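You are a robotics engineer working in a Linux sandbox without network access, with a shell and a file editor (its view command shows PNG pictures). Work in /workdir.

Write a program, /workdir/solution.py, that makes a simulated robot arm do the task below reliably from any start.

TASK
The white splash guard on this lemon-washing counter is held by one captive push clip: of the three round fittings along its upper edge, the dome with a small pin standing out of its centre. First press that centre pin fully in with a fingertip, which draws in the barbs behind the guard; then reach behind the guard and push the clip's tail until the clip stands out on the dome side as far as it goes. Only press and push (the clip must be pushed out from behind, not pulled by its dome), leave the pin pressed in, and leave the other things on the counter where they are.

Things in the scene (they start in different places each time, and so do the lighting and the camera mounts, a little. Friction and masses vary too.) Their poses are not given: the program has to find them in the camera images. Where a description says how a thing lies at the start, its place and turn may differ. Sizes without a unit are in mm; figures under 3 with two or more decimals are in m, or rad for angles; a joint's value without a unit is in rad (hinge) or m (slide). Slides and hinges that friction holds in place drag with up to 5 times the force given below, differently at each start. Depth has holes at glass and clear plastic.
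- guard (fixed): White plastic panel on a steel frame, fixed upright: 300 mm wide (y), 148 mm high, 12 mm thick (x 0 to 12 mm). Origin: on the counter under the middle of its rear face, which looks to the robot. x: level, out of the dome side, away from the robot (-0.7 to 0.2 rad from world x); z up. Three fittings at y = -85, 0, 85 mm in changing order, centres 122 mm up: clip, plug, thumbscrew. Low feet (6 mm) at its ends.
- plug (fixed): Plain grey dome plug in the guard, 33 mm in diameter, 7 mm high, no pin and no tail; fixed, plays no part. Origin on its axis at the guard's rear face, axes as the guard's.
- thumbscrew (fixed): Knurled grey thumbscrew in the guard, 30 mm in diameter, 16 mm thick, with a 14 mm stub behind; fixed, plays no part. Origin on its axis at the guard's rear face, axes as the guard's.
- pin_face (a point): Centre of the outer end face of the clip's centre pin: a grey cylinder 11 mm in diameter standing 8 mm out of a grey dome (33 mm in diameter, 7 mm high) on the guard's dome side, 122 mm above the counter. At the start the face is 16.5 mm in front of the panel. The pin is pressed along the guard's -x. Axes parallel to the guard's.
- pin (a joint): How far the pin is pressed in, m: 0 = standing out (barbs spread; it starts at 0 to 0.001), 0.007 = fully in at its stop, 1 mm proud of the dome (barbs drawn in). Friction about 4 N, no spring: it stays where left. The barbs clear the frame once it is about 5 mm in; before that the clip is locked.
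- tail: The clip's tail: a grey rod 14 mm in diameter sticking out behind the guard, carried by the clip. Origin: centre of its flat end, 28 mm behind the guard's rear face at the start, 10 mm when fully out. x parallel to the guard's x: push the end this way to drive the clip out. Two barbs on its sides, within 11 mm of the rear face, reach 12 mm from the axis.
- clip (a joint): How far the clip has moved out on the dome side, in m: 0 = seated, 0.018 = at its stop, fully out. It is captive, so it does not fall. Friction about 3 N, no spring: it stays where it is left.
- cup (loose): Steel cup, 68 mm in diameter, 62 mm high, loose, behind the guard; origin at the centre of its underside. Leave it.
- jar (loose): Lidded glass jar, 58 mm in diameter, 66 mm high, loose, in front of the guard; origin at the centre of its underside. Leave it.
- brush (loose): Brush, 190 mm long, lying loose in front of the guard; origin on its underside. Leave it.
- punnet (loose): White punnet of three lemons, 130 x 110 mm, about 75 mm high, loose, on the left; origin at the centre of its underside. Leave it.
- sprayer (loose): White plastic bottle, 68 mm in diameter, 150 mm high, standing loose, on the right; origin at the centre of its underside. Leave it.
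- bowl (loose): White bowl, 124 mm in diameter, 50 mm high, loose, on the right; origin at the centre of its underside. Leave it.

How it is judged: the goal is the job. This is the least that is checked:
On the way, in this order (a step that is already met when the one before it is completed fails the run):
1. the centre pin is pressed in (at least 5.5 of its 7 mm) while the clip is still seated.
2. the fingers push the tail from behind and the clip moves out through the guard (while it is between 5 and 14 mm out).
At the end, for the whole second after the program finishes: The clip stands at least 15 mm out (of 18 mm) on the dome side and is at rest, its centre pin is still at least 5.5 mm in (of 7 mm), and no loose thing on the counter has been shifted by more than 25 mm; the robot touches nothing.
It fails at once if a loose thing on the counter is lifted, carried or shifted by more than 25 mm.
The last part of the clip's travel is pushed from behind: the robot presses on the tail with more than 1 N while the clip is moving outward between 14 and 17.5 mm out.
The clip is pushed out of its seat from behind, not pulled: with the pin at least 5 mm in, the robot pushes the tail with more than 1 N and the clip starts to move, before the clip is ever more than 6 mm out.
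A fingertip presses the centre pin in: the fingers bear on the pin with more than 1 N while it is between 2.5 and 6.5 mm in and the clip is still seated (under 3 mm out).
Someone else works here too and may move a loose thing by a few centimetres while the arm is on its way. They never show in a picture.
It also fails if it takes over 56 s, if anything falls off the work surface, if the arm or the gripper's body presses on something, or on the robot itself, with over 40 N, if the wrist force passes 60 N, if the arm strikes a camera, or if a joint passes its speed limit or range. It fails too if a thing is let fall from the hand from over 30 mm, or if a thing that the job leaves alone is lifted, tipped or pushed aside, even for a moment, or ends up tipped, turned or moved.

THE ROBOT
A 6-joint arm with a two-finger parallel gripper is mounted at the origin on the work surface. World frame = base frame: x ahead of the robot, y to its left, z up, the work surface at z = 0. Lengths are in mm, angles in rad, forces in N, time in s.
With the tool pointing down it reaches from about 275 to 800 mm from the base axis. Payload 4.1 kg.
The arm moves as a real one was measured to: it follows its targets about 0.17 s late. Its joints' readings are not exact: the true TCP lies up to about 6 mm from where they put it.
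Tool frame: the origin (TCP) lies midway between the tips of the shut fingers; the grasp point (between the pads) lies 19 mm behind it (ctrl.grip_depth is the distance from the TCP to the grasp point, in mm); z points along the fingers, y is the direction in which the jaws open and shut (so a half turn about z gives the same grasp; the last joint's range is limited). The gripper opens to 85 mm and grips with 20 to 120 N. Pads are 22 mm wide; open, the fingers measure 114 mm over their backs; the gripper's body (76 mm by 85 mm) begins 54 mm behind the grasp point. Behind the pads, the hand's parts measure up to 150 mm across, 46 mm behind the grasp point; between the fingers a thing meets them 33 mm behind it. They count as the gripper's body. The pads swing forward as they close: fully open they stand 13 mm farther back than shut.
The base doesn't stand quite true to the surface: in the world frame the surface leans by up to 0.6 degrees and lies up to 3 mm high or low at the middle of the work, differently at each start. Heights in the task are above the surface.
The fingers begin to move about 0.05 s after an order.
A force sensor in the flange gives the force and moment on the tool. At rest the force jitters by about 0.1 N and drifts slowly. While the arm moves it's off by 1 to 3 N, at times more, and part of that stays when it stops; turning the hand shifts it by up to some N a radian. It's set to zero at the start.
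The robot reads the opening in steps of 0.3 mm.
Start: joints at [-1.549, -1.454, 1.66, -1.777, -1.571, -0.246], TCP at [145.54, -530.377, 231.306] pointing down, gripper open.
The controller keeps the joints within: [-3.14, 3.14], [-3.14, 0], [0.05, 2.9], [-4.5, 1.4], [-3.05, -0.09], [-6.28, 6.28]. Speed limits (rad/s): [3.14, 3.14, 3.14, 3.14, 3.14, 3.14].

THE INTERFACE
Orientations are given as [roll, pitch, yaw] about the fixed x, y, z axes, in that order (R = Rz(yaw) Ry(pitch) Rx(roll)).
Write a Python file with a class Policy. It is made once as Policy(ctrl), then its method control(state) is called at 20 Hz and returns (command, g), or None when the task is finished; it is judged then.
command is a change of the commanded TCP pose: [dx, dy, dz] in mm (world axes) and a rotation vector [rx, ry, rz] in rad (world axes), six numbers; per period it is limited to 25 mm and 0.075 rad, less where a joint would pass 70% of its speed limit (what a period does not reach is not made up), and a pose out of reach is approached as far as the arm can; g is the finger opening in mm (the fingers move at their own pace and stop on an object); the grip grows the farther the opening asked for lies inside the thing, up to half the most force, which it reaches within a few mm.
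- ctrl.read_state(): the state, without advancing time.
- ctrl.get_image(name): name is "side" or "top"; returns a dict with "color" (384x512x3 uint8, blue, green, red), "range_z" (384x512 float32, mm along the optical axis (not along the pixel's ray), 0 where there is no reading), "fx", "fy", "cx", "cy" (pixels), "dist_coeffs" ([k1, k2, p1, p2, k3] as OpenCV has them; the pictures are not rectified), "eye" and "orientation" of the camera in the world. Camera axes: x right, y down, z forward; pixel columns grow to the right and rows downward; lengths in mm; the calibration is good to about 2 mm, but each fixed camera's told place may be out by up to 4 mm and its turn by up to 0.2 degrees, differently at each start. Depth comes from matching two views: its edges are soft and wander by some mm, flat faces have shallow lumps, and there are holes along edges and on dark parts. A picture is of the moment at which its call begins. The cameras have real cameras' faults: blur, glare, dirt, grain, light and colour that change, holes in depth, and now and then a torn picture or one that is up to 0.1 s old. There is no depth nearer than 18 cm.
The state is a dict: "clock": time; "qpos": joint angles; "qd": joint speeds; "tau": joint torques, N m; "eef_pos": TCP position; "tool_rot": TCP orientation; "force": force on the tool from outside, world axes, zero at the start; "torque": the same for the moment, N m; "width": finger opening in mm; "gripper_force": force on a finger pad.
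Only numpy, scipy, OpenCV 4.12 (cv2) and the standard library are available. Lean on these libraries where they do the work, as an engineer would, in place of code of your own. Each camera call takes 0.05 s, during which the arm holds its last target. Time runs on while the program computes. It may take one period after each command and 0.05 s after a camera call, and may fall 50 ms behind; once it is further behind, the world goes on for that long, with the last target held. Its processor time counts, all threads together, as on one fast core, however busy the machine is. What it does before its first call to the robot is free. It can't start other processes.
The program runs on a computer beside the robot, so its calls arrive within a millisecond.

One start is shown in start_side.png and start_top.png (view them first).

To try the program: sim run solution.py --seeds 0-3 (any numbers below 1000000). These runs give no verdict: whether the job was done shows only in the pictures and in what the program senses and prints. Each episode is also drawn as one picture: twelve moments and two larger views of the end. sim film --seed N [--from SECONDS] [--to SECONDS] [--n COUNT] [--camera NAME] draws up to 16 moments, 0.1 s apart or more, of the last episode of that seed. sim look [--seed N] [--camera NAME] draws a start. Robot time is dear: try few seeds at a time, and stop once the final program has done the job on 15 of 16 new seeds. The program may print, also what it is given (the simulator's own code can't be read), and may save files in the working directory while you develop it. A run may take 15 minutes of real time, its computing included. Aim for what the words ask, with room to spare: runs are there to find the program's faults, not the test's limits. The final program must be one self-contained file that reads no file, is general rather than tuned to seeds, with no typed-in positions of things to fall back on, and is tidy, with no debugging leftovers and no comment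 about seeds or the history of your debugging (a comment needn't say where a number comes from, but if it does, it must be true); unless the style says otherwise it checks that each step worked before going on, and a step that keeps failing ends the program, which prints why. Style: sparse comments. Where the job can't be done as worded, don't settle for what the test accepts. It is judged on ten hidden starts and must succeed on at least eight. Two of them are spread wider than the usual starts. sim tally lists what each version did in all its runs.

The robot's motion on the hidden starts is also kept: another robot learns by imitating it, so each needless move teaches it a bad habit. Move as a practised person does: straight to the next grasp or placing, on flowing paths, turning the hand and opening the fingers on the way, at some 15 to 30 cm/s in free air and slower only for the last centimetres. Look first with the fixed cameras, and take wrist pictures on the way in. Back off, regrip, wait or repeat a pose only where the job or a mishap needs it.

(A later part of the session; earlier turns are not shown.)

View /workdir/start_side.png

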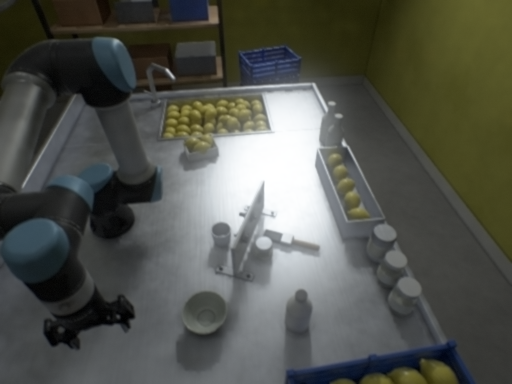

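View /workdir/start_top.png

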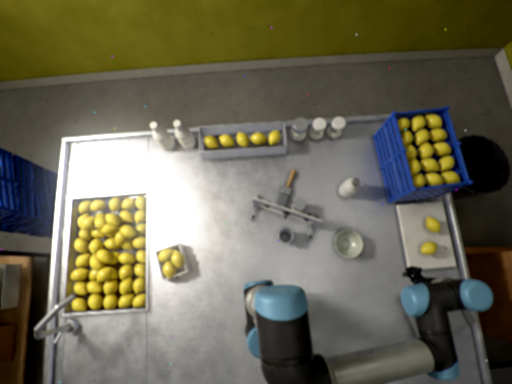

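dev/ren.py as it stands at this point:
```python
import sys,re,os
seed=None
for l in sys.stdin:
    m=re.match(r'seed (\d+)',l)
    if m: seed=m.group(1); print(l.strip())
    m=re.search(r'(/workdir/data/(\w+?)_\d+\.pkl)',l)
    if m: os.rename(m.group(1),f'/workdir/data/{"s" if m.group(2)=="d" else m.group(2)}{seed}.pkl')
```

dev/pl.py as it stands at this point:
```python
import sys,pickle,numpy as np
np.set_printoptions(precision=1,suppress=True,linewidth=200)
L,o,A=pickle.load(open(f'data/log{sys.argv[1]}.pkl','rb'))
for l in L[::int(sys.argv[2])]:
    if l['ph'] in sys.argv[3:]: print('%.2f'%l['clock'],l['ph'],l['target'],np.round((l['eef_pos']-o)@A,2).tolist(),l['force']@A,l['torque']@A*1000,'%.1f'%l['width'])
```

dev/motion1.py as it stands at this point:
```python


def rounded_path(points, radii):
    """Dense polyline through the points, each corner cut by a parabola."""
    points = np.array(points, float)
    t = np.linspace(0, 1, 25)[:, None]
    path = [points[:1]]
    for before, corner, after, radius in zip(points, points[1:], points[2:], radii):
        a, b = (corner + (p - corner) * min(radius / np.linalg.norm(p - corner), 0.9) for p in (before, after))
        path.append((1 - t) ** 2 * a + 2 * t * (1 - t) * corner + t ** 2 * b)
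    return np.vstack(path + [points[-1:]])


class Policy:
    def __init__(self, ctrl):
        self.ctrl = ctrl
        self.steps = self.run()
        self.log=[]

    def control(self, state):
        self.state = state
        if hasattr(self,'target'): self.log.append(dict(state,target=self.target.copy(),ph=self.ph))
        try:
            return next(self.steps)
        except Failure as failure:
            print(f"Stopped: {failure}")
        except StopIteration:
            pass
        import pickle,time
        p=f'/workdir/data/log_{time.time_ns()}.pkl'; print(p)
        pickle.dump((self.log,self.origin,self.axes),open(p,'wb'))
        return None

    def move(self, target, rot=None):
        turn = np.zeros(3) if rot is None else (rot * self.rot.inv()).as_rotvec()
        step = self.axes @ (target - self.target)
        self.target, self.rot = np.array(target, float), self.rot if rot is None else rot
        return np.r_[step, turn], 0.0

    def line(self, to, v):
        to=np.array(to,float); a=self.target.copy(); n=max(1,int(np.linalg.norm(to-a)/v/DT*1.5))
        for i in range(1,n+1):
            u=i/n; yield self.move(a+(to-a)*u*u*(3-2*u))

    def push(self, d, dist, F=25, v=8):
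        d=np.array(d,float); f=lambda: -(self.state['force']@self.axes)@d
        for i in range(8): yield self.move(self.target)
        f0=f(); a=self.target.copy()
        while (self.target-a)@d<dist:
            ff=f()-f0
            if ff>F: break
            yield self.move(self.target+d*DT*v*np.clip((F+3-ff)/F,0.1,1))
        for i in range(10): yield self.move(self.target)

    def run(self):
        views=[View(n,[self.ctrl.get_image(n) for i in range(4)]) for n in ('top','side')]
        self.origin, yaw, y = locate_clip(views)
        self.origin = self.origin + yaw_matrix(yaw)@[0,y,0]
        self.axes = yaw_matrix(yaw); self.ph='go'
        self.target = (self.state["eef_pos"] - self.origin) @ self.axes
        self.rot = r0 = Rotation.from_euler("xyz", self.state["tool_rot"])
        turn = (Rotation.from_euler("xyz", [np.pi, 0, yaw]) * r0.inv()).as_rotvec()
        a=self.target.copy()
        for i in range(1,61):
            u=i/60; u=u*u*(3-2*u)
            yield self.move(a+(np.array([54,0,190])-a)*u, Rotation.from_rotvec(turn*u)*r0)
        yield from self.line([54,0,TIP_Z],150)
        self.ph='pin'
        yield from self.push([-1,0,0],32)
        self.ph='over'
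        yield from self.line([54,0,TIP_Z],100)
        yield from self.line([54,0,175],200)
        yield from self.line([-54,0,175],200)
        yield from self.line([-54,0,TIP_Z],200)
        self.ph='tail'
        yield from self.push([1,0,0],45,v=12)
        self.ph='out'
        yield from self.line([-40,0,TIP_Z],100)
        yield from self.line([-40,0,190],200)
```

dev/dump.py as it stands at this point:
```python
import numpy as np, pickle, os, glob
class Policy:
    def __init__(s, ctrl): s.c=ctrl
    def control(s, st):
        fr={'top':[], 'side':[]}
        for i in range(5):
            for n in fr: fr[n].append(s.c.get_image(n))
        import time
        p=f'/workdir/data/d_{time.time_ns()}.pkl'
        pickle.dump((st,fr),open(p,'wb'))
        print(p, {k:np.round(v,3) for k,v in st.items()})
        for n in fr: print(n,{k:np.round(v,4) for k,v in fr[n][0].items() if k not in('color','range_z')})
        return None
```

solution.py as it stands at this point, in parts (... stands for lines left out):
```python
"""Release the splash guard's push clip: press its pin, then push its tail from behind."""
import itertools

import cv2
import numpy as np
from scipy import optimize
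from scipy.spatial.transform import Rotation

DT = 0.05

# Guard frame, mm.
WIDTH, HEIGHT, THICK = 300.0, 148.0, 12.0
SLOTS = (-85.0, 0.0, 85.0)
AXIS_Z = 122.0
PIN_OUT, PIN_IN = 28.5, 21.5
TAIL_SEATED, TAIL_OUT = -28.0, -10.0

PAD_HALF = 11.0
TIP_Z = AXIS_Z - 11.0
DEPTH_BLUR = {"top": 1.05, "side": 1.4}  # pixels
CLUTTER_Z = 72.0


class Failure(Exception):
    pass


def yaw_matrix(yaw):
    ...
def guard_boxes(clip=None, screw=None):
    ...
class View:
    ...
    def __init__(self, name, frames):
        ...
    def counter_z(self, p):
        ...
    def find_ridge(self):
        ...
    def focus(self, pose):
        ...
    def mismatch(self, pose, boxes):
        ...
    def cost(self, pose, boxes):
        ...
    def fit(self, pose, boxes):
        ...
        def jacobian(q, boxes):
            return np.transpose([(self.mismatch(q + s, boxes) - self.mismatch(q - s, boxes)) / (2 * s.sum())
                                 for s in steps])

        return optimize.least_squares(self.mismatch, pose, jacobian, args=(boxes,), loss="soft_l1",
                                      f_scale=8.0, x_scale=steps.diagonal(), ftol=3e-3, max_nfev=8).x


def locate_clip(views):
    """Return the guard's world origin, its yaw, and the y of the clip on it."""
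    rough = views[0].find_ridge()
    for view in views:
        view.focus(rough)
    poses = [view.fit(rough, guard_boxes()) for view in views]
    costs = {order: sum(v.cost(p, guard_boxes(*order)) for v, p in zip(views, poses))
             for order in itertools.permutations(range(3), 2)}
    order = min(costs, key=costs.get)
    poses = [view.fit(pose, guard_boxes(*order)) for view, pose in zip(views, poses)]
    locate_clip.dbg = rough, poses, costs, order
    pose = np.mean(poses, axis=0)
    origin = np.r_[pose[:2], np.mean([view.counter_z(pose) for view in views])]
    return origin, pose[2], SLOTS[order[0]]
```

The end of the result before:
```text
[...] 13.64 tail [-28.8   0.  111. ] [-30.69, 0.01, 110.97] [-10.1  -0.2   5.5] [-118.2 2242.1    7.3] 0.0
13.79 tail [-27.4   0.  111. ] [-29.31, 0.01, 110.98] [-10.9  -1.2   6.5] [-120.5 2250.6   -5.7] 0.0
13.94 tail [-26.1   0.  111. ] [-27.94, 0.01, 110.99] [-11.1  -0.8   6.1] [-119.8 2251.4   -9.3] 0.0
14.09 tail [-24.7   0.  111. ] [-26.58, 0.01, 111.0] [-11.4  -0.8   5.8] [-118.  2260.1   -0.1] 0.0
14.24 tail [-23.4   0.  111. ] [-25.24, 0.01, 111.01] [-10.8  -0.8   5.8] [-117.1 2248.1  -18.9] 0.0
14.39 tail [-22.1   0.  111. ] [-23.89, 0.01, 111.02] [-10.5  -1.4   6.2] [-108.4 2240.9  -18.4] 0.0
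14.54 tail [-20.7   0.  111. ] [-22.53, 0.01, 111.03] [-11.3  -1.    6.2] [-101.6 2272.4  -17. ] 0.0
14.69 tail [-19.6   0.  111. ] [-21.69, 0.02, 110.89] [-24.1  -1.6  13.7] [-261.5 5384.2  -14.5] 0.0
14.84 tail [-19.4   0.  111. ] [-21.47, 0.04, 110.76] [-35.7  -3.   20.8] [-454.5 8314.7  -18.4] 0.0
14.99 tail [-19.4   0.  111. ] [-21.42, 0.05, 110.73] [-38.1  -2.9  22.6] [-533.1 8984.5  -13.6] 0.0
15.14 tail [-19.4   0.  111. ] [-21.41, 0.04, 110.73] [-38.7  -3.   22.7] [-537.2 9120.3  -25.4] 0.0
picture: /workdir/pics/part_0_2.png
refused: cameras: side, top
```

```bash
cd /workdir; python3 - <<'E'
s=open('dev/percep.py').read()
s=s[:s.index('def locate_clip')]
s=s.replace('import itertools\n','import itertools\nfrom collections import deque, namedtuple\n')
s=s.replace('''PAD_HALF = 11.0
TIP_Z = AXIS_Z - 11.0
DEPTH_BLUR = {"top": 1.05, "side": 1.4}  # pixels
CLUTTER_Z = 72.0
''','''FRAMES = 4
DEPTH_BLUR = {"top": 1.05, "side": 1.4}  # pixels
CLUTTER_Z = 72.0  # above the cup and the jar

# The hand points down and presses with the flat side of its nearly shut fingertips.
OPENING = 4.0
PAD_HALF = 11.0
TIP_Z = AXIS_Z - 11.0
LEVER = 0.25  # m from the force sensor to the fingertips
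GIVE = 0.02  # mm the reported TCP advances per N against a rigid stop

TOUCH, FIRM, MOST = 1.5, 8.0, 27.0  # N: contact, rise that marks a stop, limit
CRUISE, PIN_SPEED, TAIL_SPEED, CREEP = 280.0, 22.0, 28.0, 7.0  # mm/s
ACCEL = 700.0

Push = namedtuple("Push", "done travel end side")
''')
s+='''def locate_guard(top, side):
    """Return the guard's world origin, its yaw, and the fittings' y, likeliest clip first."""
    rough = top.find_ridge()
    top.focus(rough)
    fits = {top: top.fit(rough, guard_boxes())}
    try:
        side.focus(rough)
        pose = side.fit(rough, guard_boxes())
        if np.all(abs(pose - fits[top]) < [20, 20, 0.08]):
            fits[side] = pose
    except Failure as failure:
        print(f"Using the top camera alone: {failure}")
    orders = sorted(itertools.permutations(range(3), 2),
                    key=lambda order: sum(view.cost(pose, guard_boxes(*order)) for view, pose in fits.items()))
    pose = np.mean([view.fit(pose, guard_boxes(*orders[0])) for view, pose in fits.items()], axis=0)
    origin = np.r_[pose[:2], np.mean([view.counter_z(pose) for view in fits])]
    return origin, pose[2], list(dict.fromkeys(SLOTS[clip] for clip, _ in orders))


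def trajectory(points, radii, end_speed):
    """One target per period along the points, with rounded corners and eased speed."""
    points = np.array(points, float)
    t = np.linspace(0, 1, 30)[:, None]
    path = [points[:1]]
    for before, corner, after, radius in zip(points, points[1:], points[2:], radii):
        a, b = (corner + (p - corner) * min(radius / np.linalg.norm(p - corner), 1.0) for p in (before, after))
        path.append((1 - t) ** 2 * a + 2 * t * (1 - t) * corner + t ** 2 * b)
    path = np.vstack(path + [points[-1:]])
    arc = np.r_[0, np.linalg.norm(np.diff(path, axis=0), axis=1).cumsum()]
    s, ds = np.linspace(0, arc[-1], int(arc[-1]) + 3, retstep=True)
    path = np.transpose([np.interp(s, arc, c) for c in path.T])

    bend = np.linalg.norm(np.gradient(np.gradient(path, ds, axis=0), ds, axis=0), axis=1)
    limit = np.minimum(CRUISE ** 2, ACCEL / (bend + 1e-9))
    limit[[0, -1]] = 0.0, end_speed ** 2
    speed = np.sqrt((limit + 2 * ACCEL * abs(s[:, None] - s)).min(1))
    clock = np.r_[0, (2 * ds / (speed[:-1] + speed[1:])).cumsum()]
    ticks = np.linspace(0, clock[-1], int(clock[-1] / DT) + 2)[1:]
    return np.transpose([np.interp(ticks, clock, c) for c in path.T])


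class Policy:
    """Targets are kept in the guard's frame."""

    def __init__(self, ctrl):
        self.ctrl = ctrl
        self.wrenches = deque(maxlen=9)
        self.steps = self.run()

    def control(self, state):
        self.state = state
        self.wrenches.append(np.r_[state["force"], state["torque"]])
        return next(self.steps, None)

    @property
    def tcp(self):
        return (self.state["eef_pos"] - self.origin) @ self.axes

    def command(self, target, turn=(0.0, 0.0, 0.0)):
        step = self.axes @ (target - self.target)
        self.target = np.array(target, float)
        return np.r_[step, turn], OPENING

    def look(self):
        for tries_left in (2, 1, 0):
            frames = {name: [self.ctrl.get_image(name) for _ in range(FRAMES)] for name in ("top", "side")}
            try:
                return locate_guard(*(View(name, shots) for name, shots in frames.items()))
            except Failure:
                if not tries_left:
                    raise

    def glide(self, points, radii, end_speed=0.0, turn=np.zeros(3)):
        targets = trajectory([self.target, *points], radii, end_speed)
        phase = np.minimum(np.linspace(0, 1.25, len(targets) + 1), 1.0)
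        shares = np.diff(0.5 - 0.5 * np.cos(np.pi * phase))
        for count, (target, share) in enumerate(zip(targets, shares)):
            if count > 8 and np.linalg.norm(self.state["force"]) > MOST:
                yield self.command(self.tcp)
                raise Failure("the hand bumped into something")
            yield self.command(target, turn * share)

    def push(self, sign, stroke, speed, reach):
        """Push along sign * x until a part that slides by `stroke` meets its stop, or the TCP's x is `reach`."""
        zero = np.median(self.wrenches, axis=0)
        start, drags = None, []
        free = sign * self.tcp[0]
        for _ in range(int(6.0 / DT)):
            force, moment = (self.wrenches[-1] - zero).reshape(2, 3) @ self.axes
            # The moment is a far quieter measure of the load than the force reading.
            load = sign * moment[1] / LEVER
            advance = sign * self.tcp[0] - GIVE * load
            if load < TOUCH and not drags:
                start, free = None, advance
            elif start is None:
                start = (free + advance) / 2
            travel = 0.0 if start is None else advance - start
            if 1.0 < travel < stroke - 2.0:
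                drags.append(load)
            done = bool(drags) and travel > stroke - 2.5 and load > min(np.median(drags) + FIRM, MOST)
            if done or load > MOST or np.linalg.norm(force) > 1.5 * MOST or advance > sign * reach:
                break
            near_stop = start is not None and sign * self.target[0] > start + stroke - 1.5
            yield self.command(self.target + [sign * DT * (CREEP if near_stop else speed), 0, 0])
        side = (sign * PAD_HALF * force[1] - 1000 * moment[2]) / (-sign * load) if load > FIRM else 0.0
        result = Push(done, travel, sign * advance, np.clip(side, -PAD_HALF, PAD_HALF))
        yield self.command([result.end - sign * (1.0 if done else 5.0), *self.target[1:]])
        return result

    def press_pin(self, slots, turn):
        """Return the guard's x offset as felt at the pin's stop, and the clip's y."""
        y = slots.pop(0)
        clear, near = PIN_OUT + PAD_HALF + 18, PIN_OUT + PAD_HALF + 9
        yield from self.glide([[clear, y, HEIGHT + 57], [clear, y, TIP_Z], [near, y, TIP_Z]], [85, 9],
                              PIN_SPEED, turn)
        for tries_left in (2, 1, 0):
            push = yield from self.push(-1, PIN_OUT - PIN_IN, PIN_SPEED, THICK)
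            if push.done:
                print(f"Pin pressed {push.travel:.1f} mm to its stop.")
                return push.end - PIN_IN - PAD_HALF, y + push.side / 2
            if not tries_left:
                raise Failure("the pin did not go in")
            # A touch at the fingers' edge is a near miss; a square one is the wrong fitting.
            last = y
            y = y + 1.3 * push.side if abs(push.side) > 7 else slots.pop(0)
            yield from self.glide([[clear, last, TIP_Z], [clear, y, TIP_Z], [near, y, TIP_Z]], [4, 4], PIN_SPEED)

    def push_tail(self, offset, y):
        front, over = self.target[0] + 11, HEIGHT + 28
        end = offset + TAIL_OUT - PAD_HALF
        clear, near = (offset + TAIL_SEATED - PAD_HALF - gap for gap in (14, 5))
        yield from self.glide([[front, self.target[1], TIP_Z], [front, self.target[1], over], [clear, y, over],
                               [clear, y, TIP_Z], [near, y, TIP_Z]], [9, 42, 42, 9], TAIL_SPEED)
        stroke = TAIL_OUT - TAIL_SEATED
        for _ in range(2):
            push = yield from self.push(1, stroke, TAIL_SPEED, end + 5)
            if push.done and abs(push.end - end) < 2.5:
                print(f"Clip pushed {push.travel:.1f} mm to its stop.")
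                return
            stroke = min(stroke, max(end - push.end, 4.0))
            y += push.side / 2
            yield from self.glide([[min(push.end, end) - 10, y, TIP_Z]], [])
            for _ in range(self.wrenches.maxlen):
                yield self.command(self.target)
        raise Failure("the clip did not slide out to its stop")

    def withdraw(self):
        x, y, z = self.target
        if z < HEIGHT:
            x += 11 * np.sign(x - THICK / 2)
            yield from self.glide([[x, y, z], [x, y, HEIGHT + 20]], [10])
        while np.linalg.norm(self.state["qd"]) > 0.05 and self.state["clock"] < 50:
            yield self.command(self.target)

    def run(self):
        try:
            self.origin, yaw, slots = self.look()
            self.axes = yaw_matrix(yaw)
            self.target = self.tcp
            upright = Rotation.from_euler("xyz", [np.pi, 0, yaw])
            turn = (upright * Rotation.from_euler("xyz", self.state["tool_rot"]).inv()).as_rotvec()
            offset, y = yield from self.press_pin(slots, turn)
            yield from self.push_tail(offset, y)
            yield from self.withdraw()
        except Failure as failure:
            print(f"Stopped: {failure}.")
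'''
open('solution.py','w').write(s)
E
cat > dev/wrap.py <<'E'


_P=Policy
class Policy(_P):
    def __init__(self,ctrl):
        self.fr={'top':[],'side':[]}; self.log=[]; self.ph='go'; me=self
        class C:
            def get_image(s,n):
                f=ctrl.get_image(n); me.fr[n].append(f); return f
        super().__init__(C())
    def look(self):
        o,yaw,slots=super().look()
        o,yaw,slots=MOD(o,yaw,slots)
        print('guard',o.round(1),round(yaw,2),slots); return o,yaw,slots
    def push(self,sign,*a):
        self.ph='pin' if sign<0 else 'tail'
        r=yield from super().push(sign,*a)
        print(self.ph,'t=%.1f'%self.state['clock'],r.done,'travel %.1f end %.1f side %.1f'%r[1:]); self.ph='move'
        return r
    def control(self,st):
        r=super().control(st)
        if hasattr(self,'target'): self.log.append(dict(st,target=self.target.copy(),ph=self.ph))
        if r is None:
            import pickle,time
            p=f'/workdir/data/log_{time.time_ns()}.pkl'; print(p); pickle.dump((self.log,self.origin,self.axes),open(p,'wb'))
            p=f'/workdir/data/d_{time.time_ns()}.pkl'; print(p); pickle.dump((st,self.fr),open(p,'wb'))
        return r
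def MOD(o,yaw,slots): return o,yaw,slots
E
cat > dev/go.sh <<'E'
cd /workdir; (cat solution.py dev/wrap.py; echo "$2") > dev/t.py; sim run dev/t.py --seeds $1 >/tmp/o; python3 dev/ren.py </tmp/o >/dev/null; grep -v '\.pkl' /tmp/o | sed 's/(forces smoothed.*limit)//'
E
bash dev/go.sh 9-11; python3 dev/pl.py 9 1 go pin tail move | tail -n +45
```

```text
seed 9: ran (10.91 s, 0.46 s of it while the program computed)
  peaks : {'wrist_N': 26.43, 'joint_speed': 0.21}
  printed:
    guard [505.7  96.5  -6.8] -0.74 [85.0, -85.0, 0.0]
    pin t=5.7 True travel 7.3 end 36.5 side -4.3
    Pin pressed 7.3 mm to its stop.
    tail t=8.7 True travel 18.7 end -16.7 side -2.3
    Clip pushed 18.7 mm to its stop.
seed 10: ran (10.84 s, 0.64 s of it while the program computed)
  peaks : {'wrist_N': 17.9, 'joint_speed': 0.21}
  printed:
    guard [504.9  62.3   4. ] -0.54 [85.0, 0.0, -85.0]
    pin t=5.8 True travel 6.1 end 34.5 side -3.5
    Pin pressed 6.1 mm to its stop.
    tail t=8.6 True travel 18.7 end -18.8 side -4.0
    Clip pushed 18.7 mm to its stop.
seed 11: ran (10.21 s, 0.56 s of it while the program computed)
  peaks : {'wrist_N': 22.72, 'joint_speed': 0.21}
  printed:
    guard [527.5  53.7  -1.4] -0.94 [-85.0, 85.0, 0.0]
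    pin t=5.2 True travel 6.5 end 33.0 side 4.7
    Pin pressed 6.5 mm to its stop.
    tail t=8.0 True travel 18.7 end -20.4 side -0.8
    Clip pushed 18.7 mm to its stop.
seed 9 drawn, picture: /workdir/pics/film_21_9.png
seed 10 drawn, picture: /workdir/pics/film_21_10.png
seed 11 drawn, picture: /workdir/pics/film_21_11.png
3 run
3.06 go [  86.5 -141.3  214.5] [94.71, -198.58, 217.02] [-0.5 -0.  -0.8] [ -2.7 -20.8   5.7] 4.1
3.11 go [  84.7 -127.6  213.9] [92.95, -184.83, 216.46] [-1.8  0.4 -0.7] [-15.3 -32.5  10.2] 4.1
3.16 go [  83.  -113.8  213.3] [91.18, -171.08, 215.9] [-0.3  0.7 -0.9] [-6.  -7.8 -6.7] 4.1
3.21 go [  81.2 -100.   212.8] [89.42, -157.33, 215.34] [-0.9  0.3 -0.9] [ -1.9 -35.1  13.1] 4.1
3.26 go [ 79.5 -86.3 212.2] [87.65, -143.58, 214.78] [-0.8  0.6 -0.8] [-7.5 -9.   4.5] 4.1
3.31 go [ 77.7 -72.5 211.6] [85.89, -129.83, 214.22] [-0.8  0.6 -1.5] [-16.4 -37.9  16.1] 4.1
3.36 go [ 75.9 -58.7 211. ] [84.13, -116.07, 213.66] [-1.1 -1.3  1.2] [ 12.2 -14.9  16.2] 4.1
3.41 go [ 74.2 -45.  210.4] [82.36, -102.31, 213.1] [-0.3  0.4 -0.2] [-6.1 -3.5 -8. ] 4.1
3.46 go [ 72.4 -31.2 209.9] [80.6, -88.55, 212.54] [-1.  -0.6 -1.4] [ -1.4 -22.    8.2] 4.1
3.51 go [ 70.6 -17.4 209.3] [78.83, -74.79, 211.97] [-1.8 -0.2  0.5] [ 25.2 -15.7 -11.8] 4.1
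3.56 go [ 69.   -4.6 208.8] [77.07, -61.02, 211.42] [-1.4  0.3 -2.1] [ 13.  -46.1   5.2] 4.1
3.61 go [ 67.6   6.5 208.2] [75.3, -47.26, 210.85] [-1.7  0.5 -0.1] [ 27.7 -14.2  15. ] 4.1
3.66 go [ 66.3  16.2 207.1] [73.52, -33.66, 210.28] [-1.5  1.3 -0.5] [ 53.2 -21.3  12.8] 4.1
3.71 go [ 65.1  25.9 205.2] [71.82, -20.57, 209.71] [-0.7 -0.4 -0.5] [ 72.8 -23.7   4.9] 4.1
3.76 go [ 63.9  34.7 202.7] [70.19, -8.39, 209.03] [-0.7  0.4 -1.8] [ 50.7 -11.4   5.5] 4.1
3.81 go [ 62.9  42.7 199.5] [68.69, 2.88, 208.09] [-1.6  1.5 -1.1] [ 20.5 -18.8  11.9] 4.1
3.86 go [ 62.   50.  195.7] [67.26, 13.35, 206.7] [-0.1  0.2  0.2] [65.9 -9.6 -4.7] 4.1
3.91 go [ 61.1  56.7 191.1] [65.95, 23.06, 204.77] [-0.8 -0.5  0.1] [59.5 -1.7 11.3] 4.1
3.96 go [ 60.4  62.6 186. ] [64.75, 32.0, 202.26] [-1.2  1.4 -0.3] [ 64.7 -21.   -4.3] 4.1
4.01 go [ 59.7  68.  179.9] [63.64, 40.22, 199.12] [-1.3  1.6 -0.7] [39.5 -5.3 -1.2] 4.1
4.06 go [ 59.1  72.4 173.5] [62.64, 47.7, 195.32] [-1.1  1.2 -0. ] [ 54.2 -10.2 -10.3] 4.1
4.11 go [ 58.6  76.3 166.2] [61.74, 54.5, 190.85] [-0.6  1.3 -1.7] [ 33.  -26.1  -8.3] 4.1
4.16 go [ 58.2  79.4 158.4] [60.92, 60.59, 185.7] [-0.8  0.6  0.5] [65.1  2.8 -1.9] 4.1
4.21 go [ 57.9  81.9 149.6] [60.21, 65.97, 179.89] [-1.7  1.4  0.3] [59.8 -7.3  3.5] 4.1
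4.26 go [ 57.7  83.6 140.2] [59.61, 70.63, 173.43] [-1.   1.7 -0.1] [ 45.8  -7.6 -10.2] 4.1
4.31 go [ 57.6  84.6 131.2] [59.06, 74.57, 166.21] [-1.1  1.7  0.7] [57.9  6.3 -5.3] 4.1
4.36 go [ 57.5  84.9 123.9] [58.68, 77.88, 158.38] [-1.8  1.1 -0.3] [45.1 -0.8 26.6] 4.1
4.41 go [ 57.4  85.  118.3] [58.34, 80.45, 149.95] [-2.5  1.9 -0.4] [ 57.2 -14.8  13.2] 4.1
4.46 go [ 56.2  85.  114.5] [58.06, 82.26, 141.46] [-1.1  2.  -0.8] [ 38.4 -13.9   5.1] 4.1
4.51 go [ 53.7  85.  112.2] [57.81, 83.41, 133.56] [-1.1  1.7 -0.6] [ 49.8 -22.5  -5.7] 4.1
4.56 go [ 50.5  85.  111.1] [57.42, 84.07, 126.75] [-1.   1.6  0.1] [ 49.8 -28.3   5.7] 4.1
4.61 go [ 48.5  85.  111. ] [56.56, 84.44, 121.38] [-0.5  1.  -0.8] [ 16.5 -61.8  -2. ] 4.1
4.66 pin [ 47.4  85.  111. ] [54.99, 84.62, 117.3] [-1.   0.7 -1.1] [  9.2 -45.7   7.1] 4.1
4.71 pin [ 46.3  85.  111. ] [52.98, 84.74, 114.59] [-0.2  1.1 -0.7] [12.8 -2.8 -7.6] 4.1
4.76 pin [ 45.2  85.  111. ] [51.04, 84.83, 112.98] [ 0.1  0.7 -0.5] [  6.4  29.4 -11.3] 4.1
4.81 pin [ 44.1  85.  111. ] [49.38, 84.9, 112.09] [-1.4  1.6 -0.7] [ 3.4 -9.   7. ] 4.1
4.86 pin [ 43.  85. 111.] [47.96, 84.95, 111.6] [-0.9  1.3 -0.9] [ -9.7  -3.3 -11.3] 4.1
4.91 pin [ 41.9  85.  111. ] [46.71, 85.0, 111.37] [-1.1  2.1  0.3] [ 5.2  2.5 -2.7] 4.1
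4.96 pin [ 40.8  85.  111. ] [45.49, 84.99, 111.2] [-1.4  0.6 -0.2] [ 4.3 -8.9 10.6] 4.1
5.01 pin [ 39.7  85.  111. ] [44.33, 85.0, 111.1] [-1.2  0.7 -0.3] [-2.2 -6.6 -6.5] 4.1
5.06 pin [ 38.6  85.  111. ] [43.21, 85.0, 111.06] [ 0.5  1.  -1.6] [  54.  -651.4   24.5] 4.1
5.11 pin [ 37.5  85.  111. ] [42.4, 84.98, 111.12] [ 3.4  1.9 -1.7] [  156.2 -1113.3     8.6] 4.1
5.16 pin [ 37.1  85.  111. ] [41.38, 84.97, 111.11] [ 3.4  1.1 -2.4] [  189.1 -1109.8    18.4] 4.1
5.21 pin [ 36.8  85.  111. ] [40.3, 84.97, 111.1] [ 2.9  1.5 -1.6] [  178.9 -1085.9    24.1] 4.1
5.26 pin [ 36.4  85.  111. ] [39.32, 84.97, 111.1] [ 2.9  1.5 -1.9] [  182.  -1070.3    16.1] 4.1
5.31 pin [ 36.1  85.  111. ] [38.55, 84.97, 111.1] [ 3.2  1.6 -2.5] [  182.5 -1077.3    14.3] 4.1
5.36 pin [ 35.7  85.  111. ] [37.94, 84.97, 111.1] [ 3.7  1.9 -1.9] [  166.2 -1056.2    15.6] 4.1
5.41 pin [ 35.4  85.  111. ] [37.44, 84.97, 111.1] [ 4.   1.9 -1.7] [  171.3 -1053.     12.3] 4.1
5.46 pin [ 35.  85. 111.] [37.02, 84.97, 111.09] [ 4.3  1.6 -1.9] [  166.4 -1055.2    14.4] 4.1
5.51 pin [ 34.7  85.  111. ] [36.62, 84.97, 111.09] [ 3.6  1.4 -2.1] [  194.  -1048.5    26. ] 4.1
5.56 pin [ 34.3  85.  111. ] [36.44, 84.96, 111.14] [ 7.7  1.8 -3.7] [  324.7 -2103.3    40.6] 4.1
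5.61 pin [ 34.  85. 111.] [36.35, 84.94, 111.19] [10.1  2.5 -4.5] [  472.3 -2825.4    44.6] 4.1
5.66 pin [ 37.5  85.  111. ] [36.26, 84.92, 111.22] [12.9  2.9 -5.4] [  619.2 -3511.8    50.9] 4.1
5.71 move [ 38.5  85.  111. ] [36.18, 84.9, 111.25] [15.5  3.7 -6.6] [  764.5 -4095.9    45.6] 4.1
5.76 move [ 41.   85.  111.1] [36.44, 84.86, 111.22] [ 9.7  3.6 -5. ] [  600.1 -2636.8    24.5] 4.1
5.81 move [ 44.7  85.  112.1] [36.71, 84.9, 111.07] [-0.1  1.1 -1.2] [ 138.6 -187.4   10.5] 4.1
5.86 move [ 47.2  85.  114.4] [37.51, 84.94, 111.0] [-1.9  0.5 -1.3] [ 0.2 35.  12.8] 4.1
5.91 move [ 48.4  85.  118.1] [39.32, 84.97, 111.19] [-1.7  1.  -1.6] [-9.4  3.9 -8.8] 4.1
5.96 move [ 48.5  85.  123.7] [41.66, 84.97, 111.85] [-2.   1.1 -1.6] [-10.2 -43.1   8.9] 4.1
6.01 move [ 48.5  85.  131. ] [43.94, 84.95, 113.3] [-1.2  1.6 -1.4] [  6.8 -69.6   0.5] 4.1
6.06 move [ 48.3  85.  140. ] [45.72, 84.9, 115.85] [-0.9  1.1 -1.7] [  3.3 -60.2  -8.4] 4.1
6.11 move [ 46.8  85.  149.2] [46.89, 84.88, 119.8] [-0.7  0.9 -1.6] [-12.  -64.3  15.9] 4.1
6.16 move [ 44.   84.9 156.9] [47.56, 84.89, 125.3] [-0.2  1.1 -2.7] [-13.6 -55.8  -7.5] 4.1
6.21 move [ 40.1  84.8 163.2] [47.68, 84.96, 132.2] [-0.6  1.9 -2.2] [ -7.3 -70.3  -8.7] 4.1
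6.26 move [ 34.9  84.7 168.2] [47.06, 85.03, 139.88] [-0.8  1.4 -1.1] [ -1.4 -86.3  -1. ] 4.1
6.31 move [ 28.4  84.6 172. ] [45.5, 85.04, 147.54] [-0.2  0.7 -0.5] [  0.4 -88.   -2.5] 4.1
6.36 move [ 20.4  84.4 174.6] [42.79, 85.02, 154.57] [-1.2  1.6 -1. ] [ -11.5 -118.7   -5.2] 4.1
6.41 move [ 11.1  84.2 175.9] [38.9, 84.95, 160.68] [-0.8  1.1 -0.8] [ -6.7 -92.1  -7.3] 4.1
6.46 move [  0.7  84.  176. ] [33.73, 84.85, 165.71] [ 0.5  1.4 -0.6] [ -12.1 -120.   -13.2] 4.1
6.51 move [-10.   83.7 175.9] [27.23, 84.71, 169.56] [-0.1  2.9 -0.1] [ -7.4 -98.2 -10.3] 4.1
6.56 move [-19.4  83.5 174.9] [19.47, 84.59, 172.29] [-0.7  2.4 -1.3] [ -18.2 -106.5    4.6] 4.1
6.61 move [-27.7  83.3 172.5] [10.6, 84.44, 173.95] [-0.5  1.7 -1. ] [ -9.6 -62.4  -4.9] 4.1
6.66 move [-34.4  83.2 168.9] [1.15, 84.28, 174.73] [-1.4  1.6 -0.2] [-7.9  9.9 -5.2] 4.1
6.71 move [-39.8  83.1 164.1] [-8.19, 84.11, 174.6] [-1.2  1.  -0.8] [ 3.9 12.   8.6] 4.1
6.76 move [-43.9  83.  158. ] [-16.91, 83.94, 173.42] [-0.9  1.4 -0.9] [ -8.2  43.4 -12.4] 4.1
6.81 move [-46.9  82.9 150.5] [-24.7, 83.78, 171.1] [-1.3  0.5  0.6] [-2.  68.2 10.1] 4.1
6.86 move [-48.6  82.9 141.5] [-31.35, 83.63, 167.61] [-1.1  0.8 -0.1] [12.3 80.7  1.5] 4.1
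6.91 move [-49.   82.9 132.3] [-36.83, 83.5, 162.87] [-1.   1.2  0.1] [-0.8 63.8 -0.1] 4.1
6.96 move [-49.   82.9 124.7] [-41.1, 83.43, 156.82] [-1.1  0.5  0.7] [19.5 73.9  6.7] 4.1
7.01 move [-48.9  82.9 118.9] [-44.15, 83.35, 149.58] [-2.6  0.7 -0.3] [ 5.2 61.1  9.7] 4.1
7.06 move [-47.9  82.9 114.9] [-46.15, 83.25, 141.69] [-1.1  1.   0.1] [28.8 50.8 -0.1] 4.1
7.11 move [-45.6  82.9 112.4] [-47.35, 83.13, 134.1] [-0.5  0.8 -1.8] [ 9.3 43.7  3.4] 4.1
7.16 move [-42.2  82.9 111.2] [-47.89, 83.01, 127.36] [-0.3  1.  -1.3] [  5.3  35.3 -12.1] 4.1
7.21 move [-40.   82.9 111. ] [-47.58, 82.89, 121.87] [-1.3  0.7 -1.1] [ 6.8 39.7 -3.6] 4.1
7.26 tail [-38.6  82.9 111. ] [-46.45, 82.86, 117.75] [-2.2  0.9 -1.5] [-1.1 10.3 -1.5] 4.1
7.31 tail [-37.2  82.9 111. ] [-44.6, 82.85, 114.97] [-1.3  0.3 -0.6] [22.4  1.4 -4. ] 4.1
7.36 tail [-35.8  82.9 111. ] [-42.63, 82.83, 113.26] [-0.4 -0.  -0.6] [  8.6 -18.6   2.5] 4.1
7.41 tail [-34.4  82.9 111. ] [-40.81, 82.83, 112.22] [-1.7  1.  -0.6] [  2.9 -35.6  14.1] 4.1
7.46 tail [-33.   82.9 111. ] [-39.14, 82.84, 111.67] [-1.7  1.4 -0.6] [ -9.5 -30.5   5.4] 4.1
7.51 tail [-31.6  82.9 111. ] [-37.57, 82.85, 111.36] [-1.6  0.6 -0.6] [ 16.6 -26.    6.4] 4.1
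7.56 tail [-30.2  82.9 111. ] [-36.09, 82.86, 111.19] [-1.7  0.9 -0.4] [ 1.6 -4.5 -4.5] 4.1
7.61 tail [-28.8  82.9 111. ] [-34.65, 82.87, 111.11] [-7.6  0.8  1.6] [ -60.5 1810.3  -18.1] 4.1
7.66 tail [-27.4  82.9 111. ] [-34.03, 82.91, 110.94] [-14.   -2.2   6.3] [-700.2 3013.2  -72.1] 4.1
7.71 tail [-26.   82.9 111. ] [-32.81, 82.92, 110.97] [-13.8  -1.3   6. ] [-780.9 2999.6  -78.8] 4.1
7.76 tail [-24.6  82.9 111. ] [-31.46, 82.92, 110.96] [-13.6  -1.5   5.6] [-830.7 3015.   -86.3] 4.1
7.81 tail [-23.2  82.9 111. ] [-30.08, 82.91, 110.96] [-14.   -2.7   5.3] [-877.3 2984.9  -65.5] 4.1
7.86 tail [-21.8  82.9 111. ] [-28.68, 82.92, 110.96] [-13.5  -2.5   4.7] [-868.9 3000.7  -67.5] 4.1
7.91 tail [-20.4  82.9 111. ] [-27.27, 82.92, 110.96] [-13.9  -2.4   4.7] [-882.  2986.4  -75.3] 4.1
7.96 tail [-19.   82.9 111. ] [-25.87, 82.92, 110.96] [-13.8  -1.7   6. ] [-889.7 2982.3  -64.5] 4.1
8.01 tail [-17.6  82.9 111. ] [-24.47, 82.92, 110.96] [-13.5  -2.7   5.4] [-870.2 2985.1  -74. ] 4.1
8.06 tail [-17.2  82.9 111. ] [-23.07, 82.92, 110.96] [-13.5  -2.5   5.3] [-875.5 2983.8  -76.9] 4.1
8.11 tail [-16.9  82.9 111. ] [-21.67, 82.92, 110.96] [-13.9  -3.1   5.3] [-884.6 2983.7  -57.6] 4.1
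8.16 tail [-16.5  82.9 111. ] [-20.43, 82.92, 110.97] [-13.9  -2.4   5.9] [-861.2 2969.8  -47.8] 4.1
8.21 tail [-16.2  82.9 111. ] [-19.49, 82.92, 110.97] [-14.   -2.9   5.7] [-848.1 2947.6  -54.3] 4.1
8.26 tail [-15.8  82.9 111. ] [-18.77, 82.94, 110.98] [-13.5  -2.3   6.1] [-829.9 2939.7  -45.4] 4.1
8.31 tail [-15.5  82.9 111. ] [-18.23, 82.94, 110.97] [-14.   -2.4   5.8] [-811.4 2936.3  -53.5] 4.1
8.36 tail [-15.1  82.9 111. ] [-17.78, 82.94, 110.97] [-14.1  -2.8   5.4] [-812.6 2936.8  -51.1] 4.1
8.41 tail [-14.8  82.9 111. ] [-17.36, 82.93, 110.98] [-14.2  -2.7   5.1] [-812.9 2936.4  -57. ] 4.1
8.46 tail [-14.4  82.9 111. ] [-16.98, 82.94, 110.98] [-13.9  -2.5   5.1] [-812.1 2935.6  -53.3] 4.1
8.51 tail [-14.1  82.9 111. ] [-16.61, 82.94, 110.98] [-13.8  -2.7   5.4] [-827.3 2946.6  -66.2] 4.1
8.56 tail [-13.7  82.9 111. ] [-16.42, 82.94, 110.95] [-18.   -3.3   6.7] [-976.9 3977.5  -63.5] 4.1
8.61 tail [-13.4  82.9 111. ] [-16.35, 82.96, 110.91] [-21.5  -3.7   8.3] [-1185.1  4735.7   -84.5] 4.1
8.66 tail [-17.7  82.9 111. ] [-16.28, 82.97, 110.89] [-24.3  -4.2   9.6] [-1363.3  5477.1  -105.6] 4.1
8.71 move [-18.6  82.9 111. ] [-16.22, 82.98, 110.86] [-27.   -4.8  11.1] [-1490.2  6076.6  -106.8] 4.1
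8.76 move [-21.   82.9 111.2] [-16.51, 83.02, 110.92] [-18.1  -3.7   8. ] [-1214.   3899.   -100.3] 4.1
8.81 move [-24.5  82.9 112.2] [-16.78, 82.97, 111.07] [-4.4 -0.3  1.4] [-399.9  642.   -15.7] 4.1
8.86 move [-27.   82.9 114.5] [-17.49, 82.94, 111.13] [-0.5  1.4 -1.2] [ -6.9 -98.1  -2.7] 4.1
8.91 move [-28.5  82.9 118.1] [-19.28, 82.88, 111.28] [ 0.1  1.6 -1. ] [-11.3 -69.8 -12.4] 4.1
8.96 move [-28.7  82.9 123.4] [-21.64, 82.82, 111.92] [-1.4  1.1 -2. ] [ -3.4 -27.2  -6.5] 4.1
9.01 move [-28.7  82.9 130.4] [-23.99, 82.8, 113.38] [-1.4  1.2 -2.1] [-13.5  16.3  -3.4] 4.1
9.06 move [-28.7  82.9 138.9] [-25.86, 82.79, 115.93] [-1.7  0.2 -1.9] [-8.9 17.5 13.9] 4.1
9.11 move [-28.7  82.9 147.8] [-27.11, 82.78, 119.76] [-1.1  0.1 -1.4] [ 9.4 19.7 -6.6] 4.1
9.16 move [-28.7  82.9 155.1] [-27.83, 82.81, 125.02] [-1.7  2.  -1.3] [ 8.8 12.4 -9. ] 4.1
9.21 move [-28.7  82.9 160.7] [-28.19, 82.86, 131.6] [-1.1  1.  -0.6] [  1.4 -11.4  14.1] 4.1
9.26 move [-28.7  82.9 164.8] [-28.35, 82.95, 138.92] [-1.2  0.8 -1.3] [ -7.9 -36.5   8.2] 4.1
9.31 move [-28.7  82.9 167.1] [-28.4, 83.04, 146.13] [-1.6  1.  -1.7] [-20.2 -35.2  -5.9] 4.1
9.36 move [-28.7  82.9 168. ] [-28.43, 83.09, 152.6] [-1.2  1.4 -1.1] [ -5.7 -11.5  -5.8] 4.1
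9.41 move [-28.7  82.9 168. ] [-28.47, 83.09, 157.92] [-1.   1.2 -0.6] [-5.1 -9.3 -1.8] 4.1
9.46 move [-28.7  82.9 168. ] [-28.5, 83.08, 161.89] [-1.   0.7 -0.2] [-19.  -13.5 -15.7] 4.1
9.51 move [-28.7  82.9 168. ] [-28.54, 83.05, 164.52] [-0.4  0.5 -0.8] [ -5.8 -26.2 -14.3] 4.1
9.56 move [-28.7  82.9 168. ] [-28.59, 83.0, 166.08] [-0.6  0.4 -0.6] [  4.4 -21.1  14. ] 4.1
9.61 move [-28.7  82.9 168. ] [-28.63, 82.95, 166.95] [-1.5  0.4 -0.5] [ 18.2 -30.2  -2.7] 4.1
```

```bash
cd /workdir; for m in "[s+9 for s in slots]" "[s-22 for s in slots]" "[slots[2],slots[0],slots[1]]" "[slots[1],slots[0],slots[2]]"; do echo "== $m"; bash dev/go.sh 10 "def MOD(o,yaw,slots): return o,yaw,$m"; done
```

```text
== [s+9 for s in slots]
seed 10: ran (10.57 s, 0.22 s of it while the program computed)
  peaks : {'wrist_N': 18.2, 'joint_speed': 0.21}
  printed:
    guard [504.9  62.3   4. ] -0.54 [94.0, 9.0, -76.0]
    pin t=5.5 True travel 6.4 end 34.2 side -6.7
    Pin pressed 6.4 mm to its stop.
    tail t=8.4 True travel 17.7 end -18.8 side -8.0
    Clip pushed 17.7 mm to its stop.
seed 10 drawn, picture: /workdir/pics/film_22_10.png
1 run
== [s-22 for s in slots]
seed 10: ran (12.02 s, 0.38 s of it while the program computed)
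  peaks : {'wrist_N': 16.08, 'joint_speed': 0.21}
  printed:
    guard [504.9  62.3   4. ] -0.54 [63.0, -22.0, -107.0]
    pin t=5.5 True travel 5.4 end 31.8 side 9.3
    Pin pressed 5.4 mm to its stop.
    tail t=8.5 False travel 19.2 end -16.7 side 0.0
    tail t=10.0 False travel 3.9 end -16.2 side 0.0
    Stopped: the clip did not slide out to its stop.
seed 10 drawn, picture: /workdir/pics/film_23_10.png
1 run
== [slots[2],slots[0],slots[1]]
seed 10: ran (11.6 s, 0.2 s of it while the program computed)
  peaks : {'wrist_N': 55.68, 'joint_speed': 0.21}
  printed:
    guard [504.9  62.3   4. ] -0.54 [-85.0, 85.0, 0.0]
    pin t=4.3 False travel -0.1 end 43.4 side -1.0
    pin t=6.5 True travel 6.2 end 34.5 side -2.3
    Pin pressed 6.2 mm to its stop.
    tail t=9.4 True travel 18.7 end -18.8 side -0.4
    Clip pushed 18.7 mm to its stop.
seed 10 drawn, picture: /workdir/pics/film_24_10.png
1 run
== [slots[1],slots[0],slots[2]]
seed 10: ran (12.23 s, 0.33 s of it while the program computed)
  peaks : {'wrist_N': 40.07, 'joint_speed': 0.21}
  printed:
    guard [504.9  62.3   4. ] -0.54 [0.0, 85.0, -85.0]
    pin t=5.1 False travel 0.2 end 33.9 side -3.1
    pin t=7.2 True travel 6.1 end 34.5 side -5.6
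    Pin pressed 6.1 mm to its stop.
    tail t=10.0 True travel 18.7 end -18.8 side -1.6
    Clip pushed 18.7 mm to its stop.
seed 10 drawn, picture: /workdir/pics/film_25_10.png
1 run
```

```bash
cd /workdir; bash dev/go.sh 10 "def MOD(o,yaw,slots): return o,yaw,[s-22 for s in slots]"; python3 dev/pl.py 10 1 pin | tail -n 22;python3 dev/pl.py 10 3 tail; bash dev/go.sh 10 "def MOD(o,yaw,slots): return o,yaw,[s-17 for s in slots]"; python3 dev/pl.py 10 1 pin | tail -n 20; bash dev/go.sh 10 "def MOD(o,yaw,slots): return o,yaw,slots[::-1]"; python3 dev/pl.py 10 1 pin move| head -n 16
```

```text
seed 10: ran (11.6 s, 0.15 s of it while the program computed)
  peaks : {'wrist_N': 16.08, 'joint_speed': 0.21}
  printed:
    guard [504.9  62.3   4. ] -0.54 [63.0, -22.0, -107.0]
    pin t=5.3 True travel 5.4 end 31.8 side 8.3
    Pin pressed 5.4 mm to its stop.
    tail t=8.2 False travel 17.1 end -16.0 side 0.0
    tail t=9.6 False travel 0.0 end -16.5 side 0.0
    Stopped: the clip did not slide out to its stop.
seed 10 drawn, picture: /workdir/pics/film_26_10.png
1 run
4.20 pin [ 47.4  63.  111. ] [54.94, 62.64, 117.37] [ 1.4 -1.4 -0.1] [30.6  5.5 81.2] 4.1
4.25 pin [ 46.3  63.  111. ] [52.93, 62.76, 114.62] [ 0.6 -1.3  0.1] [21.8 34.3 59.9] 4.1
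4.30 pin [ 45.2  63.  111. ] [51.01, 62.86, 113.0] [ 0.5 -0.9  0.1] [43.8 24.5 41.9] 4.1
4.35 pin [ 44.1  63.  111. ] [49.37, 62.93, 112.1] [ 0.7 -1.3 -0.4] [43.5 36.9 45. ] 4.1
4.40 pin [ 43.  63. 111.] [47.96, 62.96, 111.61] [ 1.6 -1.7  0.1] [60.6 39.6 95.1] 4.1
4.45 pin [ 41.9  63.  111. ] [46.68, 62.99, 111.34] [ 1.5 -2.5 -0.2] [ 59.3  24.6 109.3] 4.1
4.50 pin [ 40.8  63.  111. ] [45.52, 63.01, 111.22] [ 1.2 -2.2  0.1] [61.1 18.3 85. ] 4.1
4.55 pin [ 39.7  63.  111. ] [44.35, 63.01, 111.12] [ 1.1 -2.1  0.1] [42.8 38.6 84.3] 4.1
4.60 pin [ 38.6  63.  111. ] [43.21, 63.0, 111.06] [ 1.8 -2.  -0.4] [71.4  0.6 72.3] 4.1
4.65 pin [ 37.5  63.  111. ] [42.09, 63.0, 111.03] [ 1.1 -2.5 -0.5] [76.2 -0.9 67.7] 4.1
4.70 pin [ 36.4  63.  111. ] [40.98, 63.01, 111.02] [ 0.9 -2.6 -0.7] [79.8 22.9 65.2] 4.1
4.75 pin [ 35.3  63.  111. ] [39.87, 63.0, 111.01] [ 1.  -2.  -0.6] [73.   9.8 80.7] 4.1
4.80 pin [ 34.2  63.  111. ] [38.77, 63.01, 111.0] [ 0.6 -2.1 -0.1] [51.3 -9.9 56.7] 4.1
4.85 pin [ 33.1  63.  111. ] [37.67, 63.0, 111.0] [ 1.3 -1.8  0.2] [54.9 16.4 71.6] 4.1
4.90 pin [ 32.  63. 111.] [36.63, 63.0, 111.02] [ 4.7 -1.8 -0.7] [   73.  -1066.7     8.3] 4.1
4.95 pin [ 30.9  63.  111. ] [35.82, 62.97, 111.14] [ 5.1 -0.9 -1.4] [   95.7 -1111.8    -7.4] 4.1
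5.00 pin [ 30.5  63.  111. ] [34.76, 62.96, 111.14] [ 5.2 -1.2 -1.3] [  150.6 -1107.2     7.8] 4.1
5.05 pin [ 30.2  63.  111. ] [33.67, 62.96, 111.13] [ 5.5 -1.2 -1.4] [  119.9 -1077.6    -1.4] 4.1
5.10 pin [ 29.8  63.  111. ] [32.69, 62.95, 111.13] [ 4.8 -1.3 -1.4] [  128.9 -1071.2     3.3] 4.1
5.15 pin [ 29.5  63.  111. ] [31.95, 62.96, 111.15] [ 7.1 -1.8 -1.6] [  141.8 -1627.2    -0.4] 4.1
5.20 pin [ 29.1  63.  111. ] [31.67, 62.92, 111.25] [11.1 -0.9 -3.6] [  245.9 -2750.7   -37.3] 4.1
5.25 pin [ 32.8  63.  111. ] [31.47, 62.88, 111.31] [14.6 -0.6 -5. ] [  373.6 -3583.    -64.5] 4.1
6.85 tail [-43.3  67.2 111. ] [-51.19, 67.17, 117.8] [ 0.2 -1.8 -0. ] [53.4 49.6 49.1] 4.1
7.00 tail [-39.1  67.2 111. ] [-45.59, 67.15, 112.28] [ 0.6 -1.4 -0.2] [ 45.2 -11.4  66.3] 4.1
7.15 tail [-34.9  67.2 111. ] [-40.86, 67.17, 111.2] [ 1.3 -1.1 -0.6] [51.8 14.8 64.1] 4.1
7.30 tail [-30.7  67.2 111. ] [-36.57, 67.18, 111.03] [ 0.6 -2.3  0.6] [26.1 46.7 62.3] 4.1
7.45 tail [-26.5  67.2 111. ] [-32.47, 67.17, 110.97] [-6.  -1.9  2. ] [-104.4 1484.5   98.6] 4.1
7.60 tail [-22.3  67.2 111. ] [-28.61, 67.21, 110.91] [-5.7 -3.3  2.5] [-229.2 1435.3   81.5] 4.1
7.75 tail [-18.1  67.2 111. ] [-24.42, 67.21, 110.91] [-4.1 -2.9  2.7] [-224.9 1471.8  153.9] 4.1
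7.90 tail [-15.   67.2 111. ] [-20.23, 67.21, 110.9] [-5.5 -3.2  2. ] [-223.5 1438.9  104.7] 4.1
8.05 tail [-13.9  67.2 111. ] [-16.66, 67.21, 110.89] [-5.1 -3.   2.7] [-207.1 1420.9  113.1] 4.1
8.95 tail [-27.5  67.2 111. ] [-31.46, 67.15, 111.0] [ 0.6 -2.   0.3] [44.9 64.5 70.3] 4.1
9.10 tail [-23.3  67.2 111. ] [-28.81, 67.19, 111.02] [ 1.2 -2.6 -0.1] [74.2 30.6 94. ] 4.1
9.25 tail [-19.1  67.2 111. ] [-24.89, 67.18, 111.01] [ 0.9 -2.  -0.2] [68.3 17.1 73. ] 4.1
9.40 tail [-14.9  67.2 111. ] [-20.74, 67.19, 111.0] [ 1.  -1.7 -0.4] [71.2 -4.1 62.3] 4.1
9.55 tail [-21.5  67.2 111. ] [-16.55, 67.18, 111.0] [-0.2 -1.6 -0.7] [ 63.2 -16.7  47.5] 4.1
seed 10: ran (10.59 s, 0.39 s of it while the program computed)
  peaks : {'wrist_N': 42.22, 'joint_speed': 0.21}
  printed:
    guard [504.9  62.3   4. ] -0.54 [68.0, -17.0, -102.0]
    pin t=5.6 False travel 4.2 end 33.0 side 8.3
    pin t=7.2 False travel 3.0 end 34.2 side 2.7
    pin t=9.3 False travel 0.6 end 33.4 side 5.4
    Stopped: the pin did not go in.
seed 10 drawn, picture: /workdir/pics/film_27_10.png
1 run
8.29 pin [ 47.4 -17.  111. ] [55.17, -13.38, 111.05] [ 1.3 -1.8  0.6] [-56.   -1.2  65.6] 4.1
8.34 pin [ 46.3 -17.  111. ] [53.13, -14.97, 111.03] [ 1.2 -1.6  0.3] [-18.  23.  57.] 4.1
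8.39 pin [ 45.2 -17.  111. ] [51.17, -15.87, 111.03] [ 0.6 -1.2 -0.1] [11.5 39.5 58. ] 4.1
8.44 pin [ 44.1 -17.  111. ] [49.47, -16.35, 111.03] [ 1.2 -1.3  0.8] [10.8 45.9 59.1] 4.1
8.49 pin [ 43. -17. 111.] [48.01, -16.61, 111.03] [ 1.2 -1.3 -0.2] [23.8 19.3 51.7] 4.1
8.54 pin [ 41.9 -17.  111. ] [46.72, -16.78, 111.03] [ 0.6 -2.  -0.1] [45.1 14.8 56.1] 4.1
8.59 pin [ 40.8 -17.  111. ] [45.54, -16.87, 111.05] [ 1.1 -1.6  1.1] [23.6 30.6 58.6] 4.1
8.64 pin [ 39.7 -17.  111. ] [44.37, -16.92, 111.03] [ 0.6 -1.8  1.3] [33.  25.6 69.8] 4.1
8.69 pin [ 38.6 -17.  111. ] [43.21, -16.96, 111.01] [ 0.7 -1.7  0.6] [40.1 11.5 52. ] 4.1
8.74 pin [ 37.5 -17.  111. ] [42.09, -16.98, 111.0] [ 0.9 -1.6 -0.1] [34.7 16.6 63. ] 4.1
8.79 pin [ 36.4 -17.  111. ] [40.98, -16.99, 111.0] [ 0.8 -2.2 -0.7] [72.4  0.1 70.6] 4.1
8.84 pin [ 35.3 -17.  111. ] [39.87, -16.99, 111.0] [ 0.6 -2.5 -0.5] [71.8 -4.9 67.6] 4.1
8.89 pin [ 34.2 -17.  111. ] [38.77, -16.99, 111.0] [ 0.7 -2.2 -0. ] [47.6 19.1 61.6] 4.1
8.94 pin [ 33.1 -17.  111. ] [37.66, -17.0, 111.0] [ 1.2 -2.1  0.2] [46.3 24.2 88.2] 4.1
8.99 pin [ 32. -17. 111.] [36.56, -16.99, 111.0] [ 1.1 -1.7  0.3] [53.1 26.9 89. ] 4.1
9.04 pin [ 30.9 -17.  111. ] [35.47, -17.0, 111.0] [ 2.1 -1.7  0.3] [ 42.9  61.3 108.4] 4.1
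9.09 pin [ 29.8 -17.  111. ] [34.37, -16.99, 111.0] [ 2.2 -2.3  0.1] [ 71.   26.4 111.3] 4.1
9.14 pin [ 28.7 -17.  111. ] [33.37, -17.0, 111.04] [ 9.3 -1.3 -2. ] [  141.7 -1993.     27.6] 4.1
9.19 pin [ 27.6 -17.  111. ] [33.03, -17.07, 111.24] [ 20.2   0.5 -11.3] [  627.6 -5019.4   -71.8] 4.1
9.24 pin [ 38.4 -17.  111. ] [32.71, -17.13, 111.37] [ 31.9   2.3 -18.7] [ 1158.  -8109.8  -168.9] 4.1
seed 10: ran (13.42 s, 0.33 s of it while the program computed)
  peaks : {'wrist_N': 55.68, 'joint_speed': 0.21}
  printed:
    guard [504.9  62.3   4. ] -0.54 [-85.0, 0.0, 85.0]
    pin t=4.4 False travel -0.1 end 43.4 side -1.3
    pin t=6.3 False travel 0.2 end 33.9 side -2.4
    pin t=8.4 True travel 6.1 end 34.5 side -3.2
    Pin pressed 6.1 mm to its stop.
    tail t=11.2 True travel 18.7 end -18.8 side -3.1
    Clip pushed 18.7 mm to its stop.
seed 10 drawn, picture: /workdir/pics/film_28_10.png
1 run
3.88 pin [ 47.4 -85.  111. ] [54.89, -85.32, 117.26] [ 0.7 -1.8  0.4] [28.  0. 39.] 4.1
3.92 pin [ 46.3 -85.  111. ] [52.89, -85.2, 114.58] [ 1.  -1.7  0.5] [26.1 38.  74.9] 4.1
3.98 pin [ 45.2 -85.  111. ] [50.97, -85.11, 112.99] [ 1.4 -1.3  0.1] [32.6 56.7 83.8] 4.1
4.03 pin [ 44.1 -85.  111. ] [49.36, -85.06, 112.1] [ 0.9 -2.2 -0.4] [57.9 13.1 71.5] 4.1
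4.08 pin [ 43. -85. 111.] [47.95, -85.03, 111.61] [ 0.8 -1.5 -0.6] [46.8 18.4 61.3] 4.1
4.12 pin [ 41.9 -85.  111. ] [46.68, -85.01, 111.34] [ 1.4 -1.4 -0.7] [56.9 17.8 86.8] 4.1
4.17 pin [ 40.8 -85.  111. ] [45.49, -85.01, 111.19] [ 1.2 -1.4  0.3] [44.7 19.5 87.4] 4.1
4.22 pin [ 39.7 -85.  111. ] [44.39, -84.99, 111.16] [ 1.1 -1.   0.3] [29.2 24.4 54.5] 4.1
4.28 pin [ 38.6 -85.  111. ] [43.21, -84.99, 111.07] [ 1.2 -1.   0.2] [20.7 15.5 52.2] 4.1
4.33 pin [ 37.5 -85.  111. ] [42.77, -85.0, 111.17] [ 23.3   2.3 -17.7] [  890.4 -5936.2    34.6] 4.1
4.38 pin [ 48.4 -85.  111. ] [42.57, -85.02, 111.22] [ 39.1   5.3 -28.9] [  1639.6 -10018.5     40.9] 4.1
4.42 move [ 49.3 -85.  111. ] [42.42, -85.03, 111.27] [ 51.6   6.9 -38.9] [  2260.4 -13397.2     34.9] 4.1
4.47 move [ 51.8 -85.  111. ] [42.94, -85.09, 111.1] [17.8  1.9 -9.9] [  901.1 -4269.     61.4] 4.1
4.53 move [ 55.1 -84.8 111. ] [43.86, -85.09, 110.88] [ 0.1 -1.8 -0.2] [ 35.  110.3  56.7] 4.1
4.58 move [ 57.  -83.3 111. ] [46.16, -85.04, 110.91] [ 0.  -2.9  0.3] [56.5 27.4 67.1] 4.1
4.62 move [ 57.5 -80.4 111. ] [48.87, -84.96, 110.99] [ 0.7 -1.7 -0.5] [ 41.6 -23.6  56.4] 4.1
```

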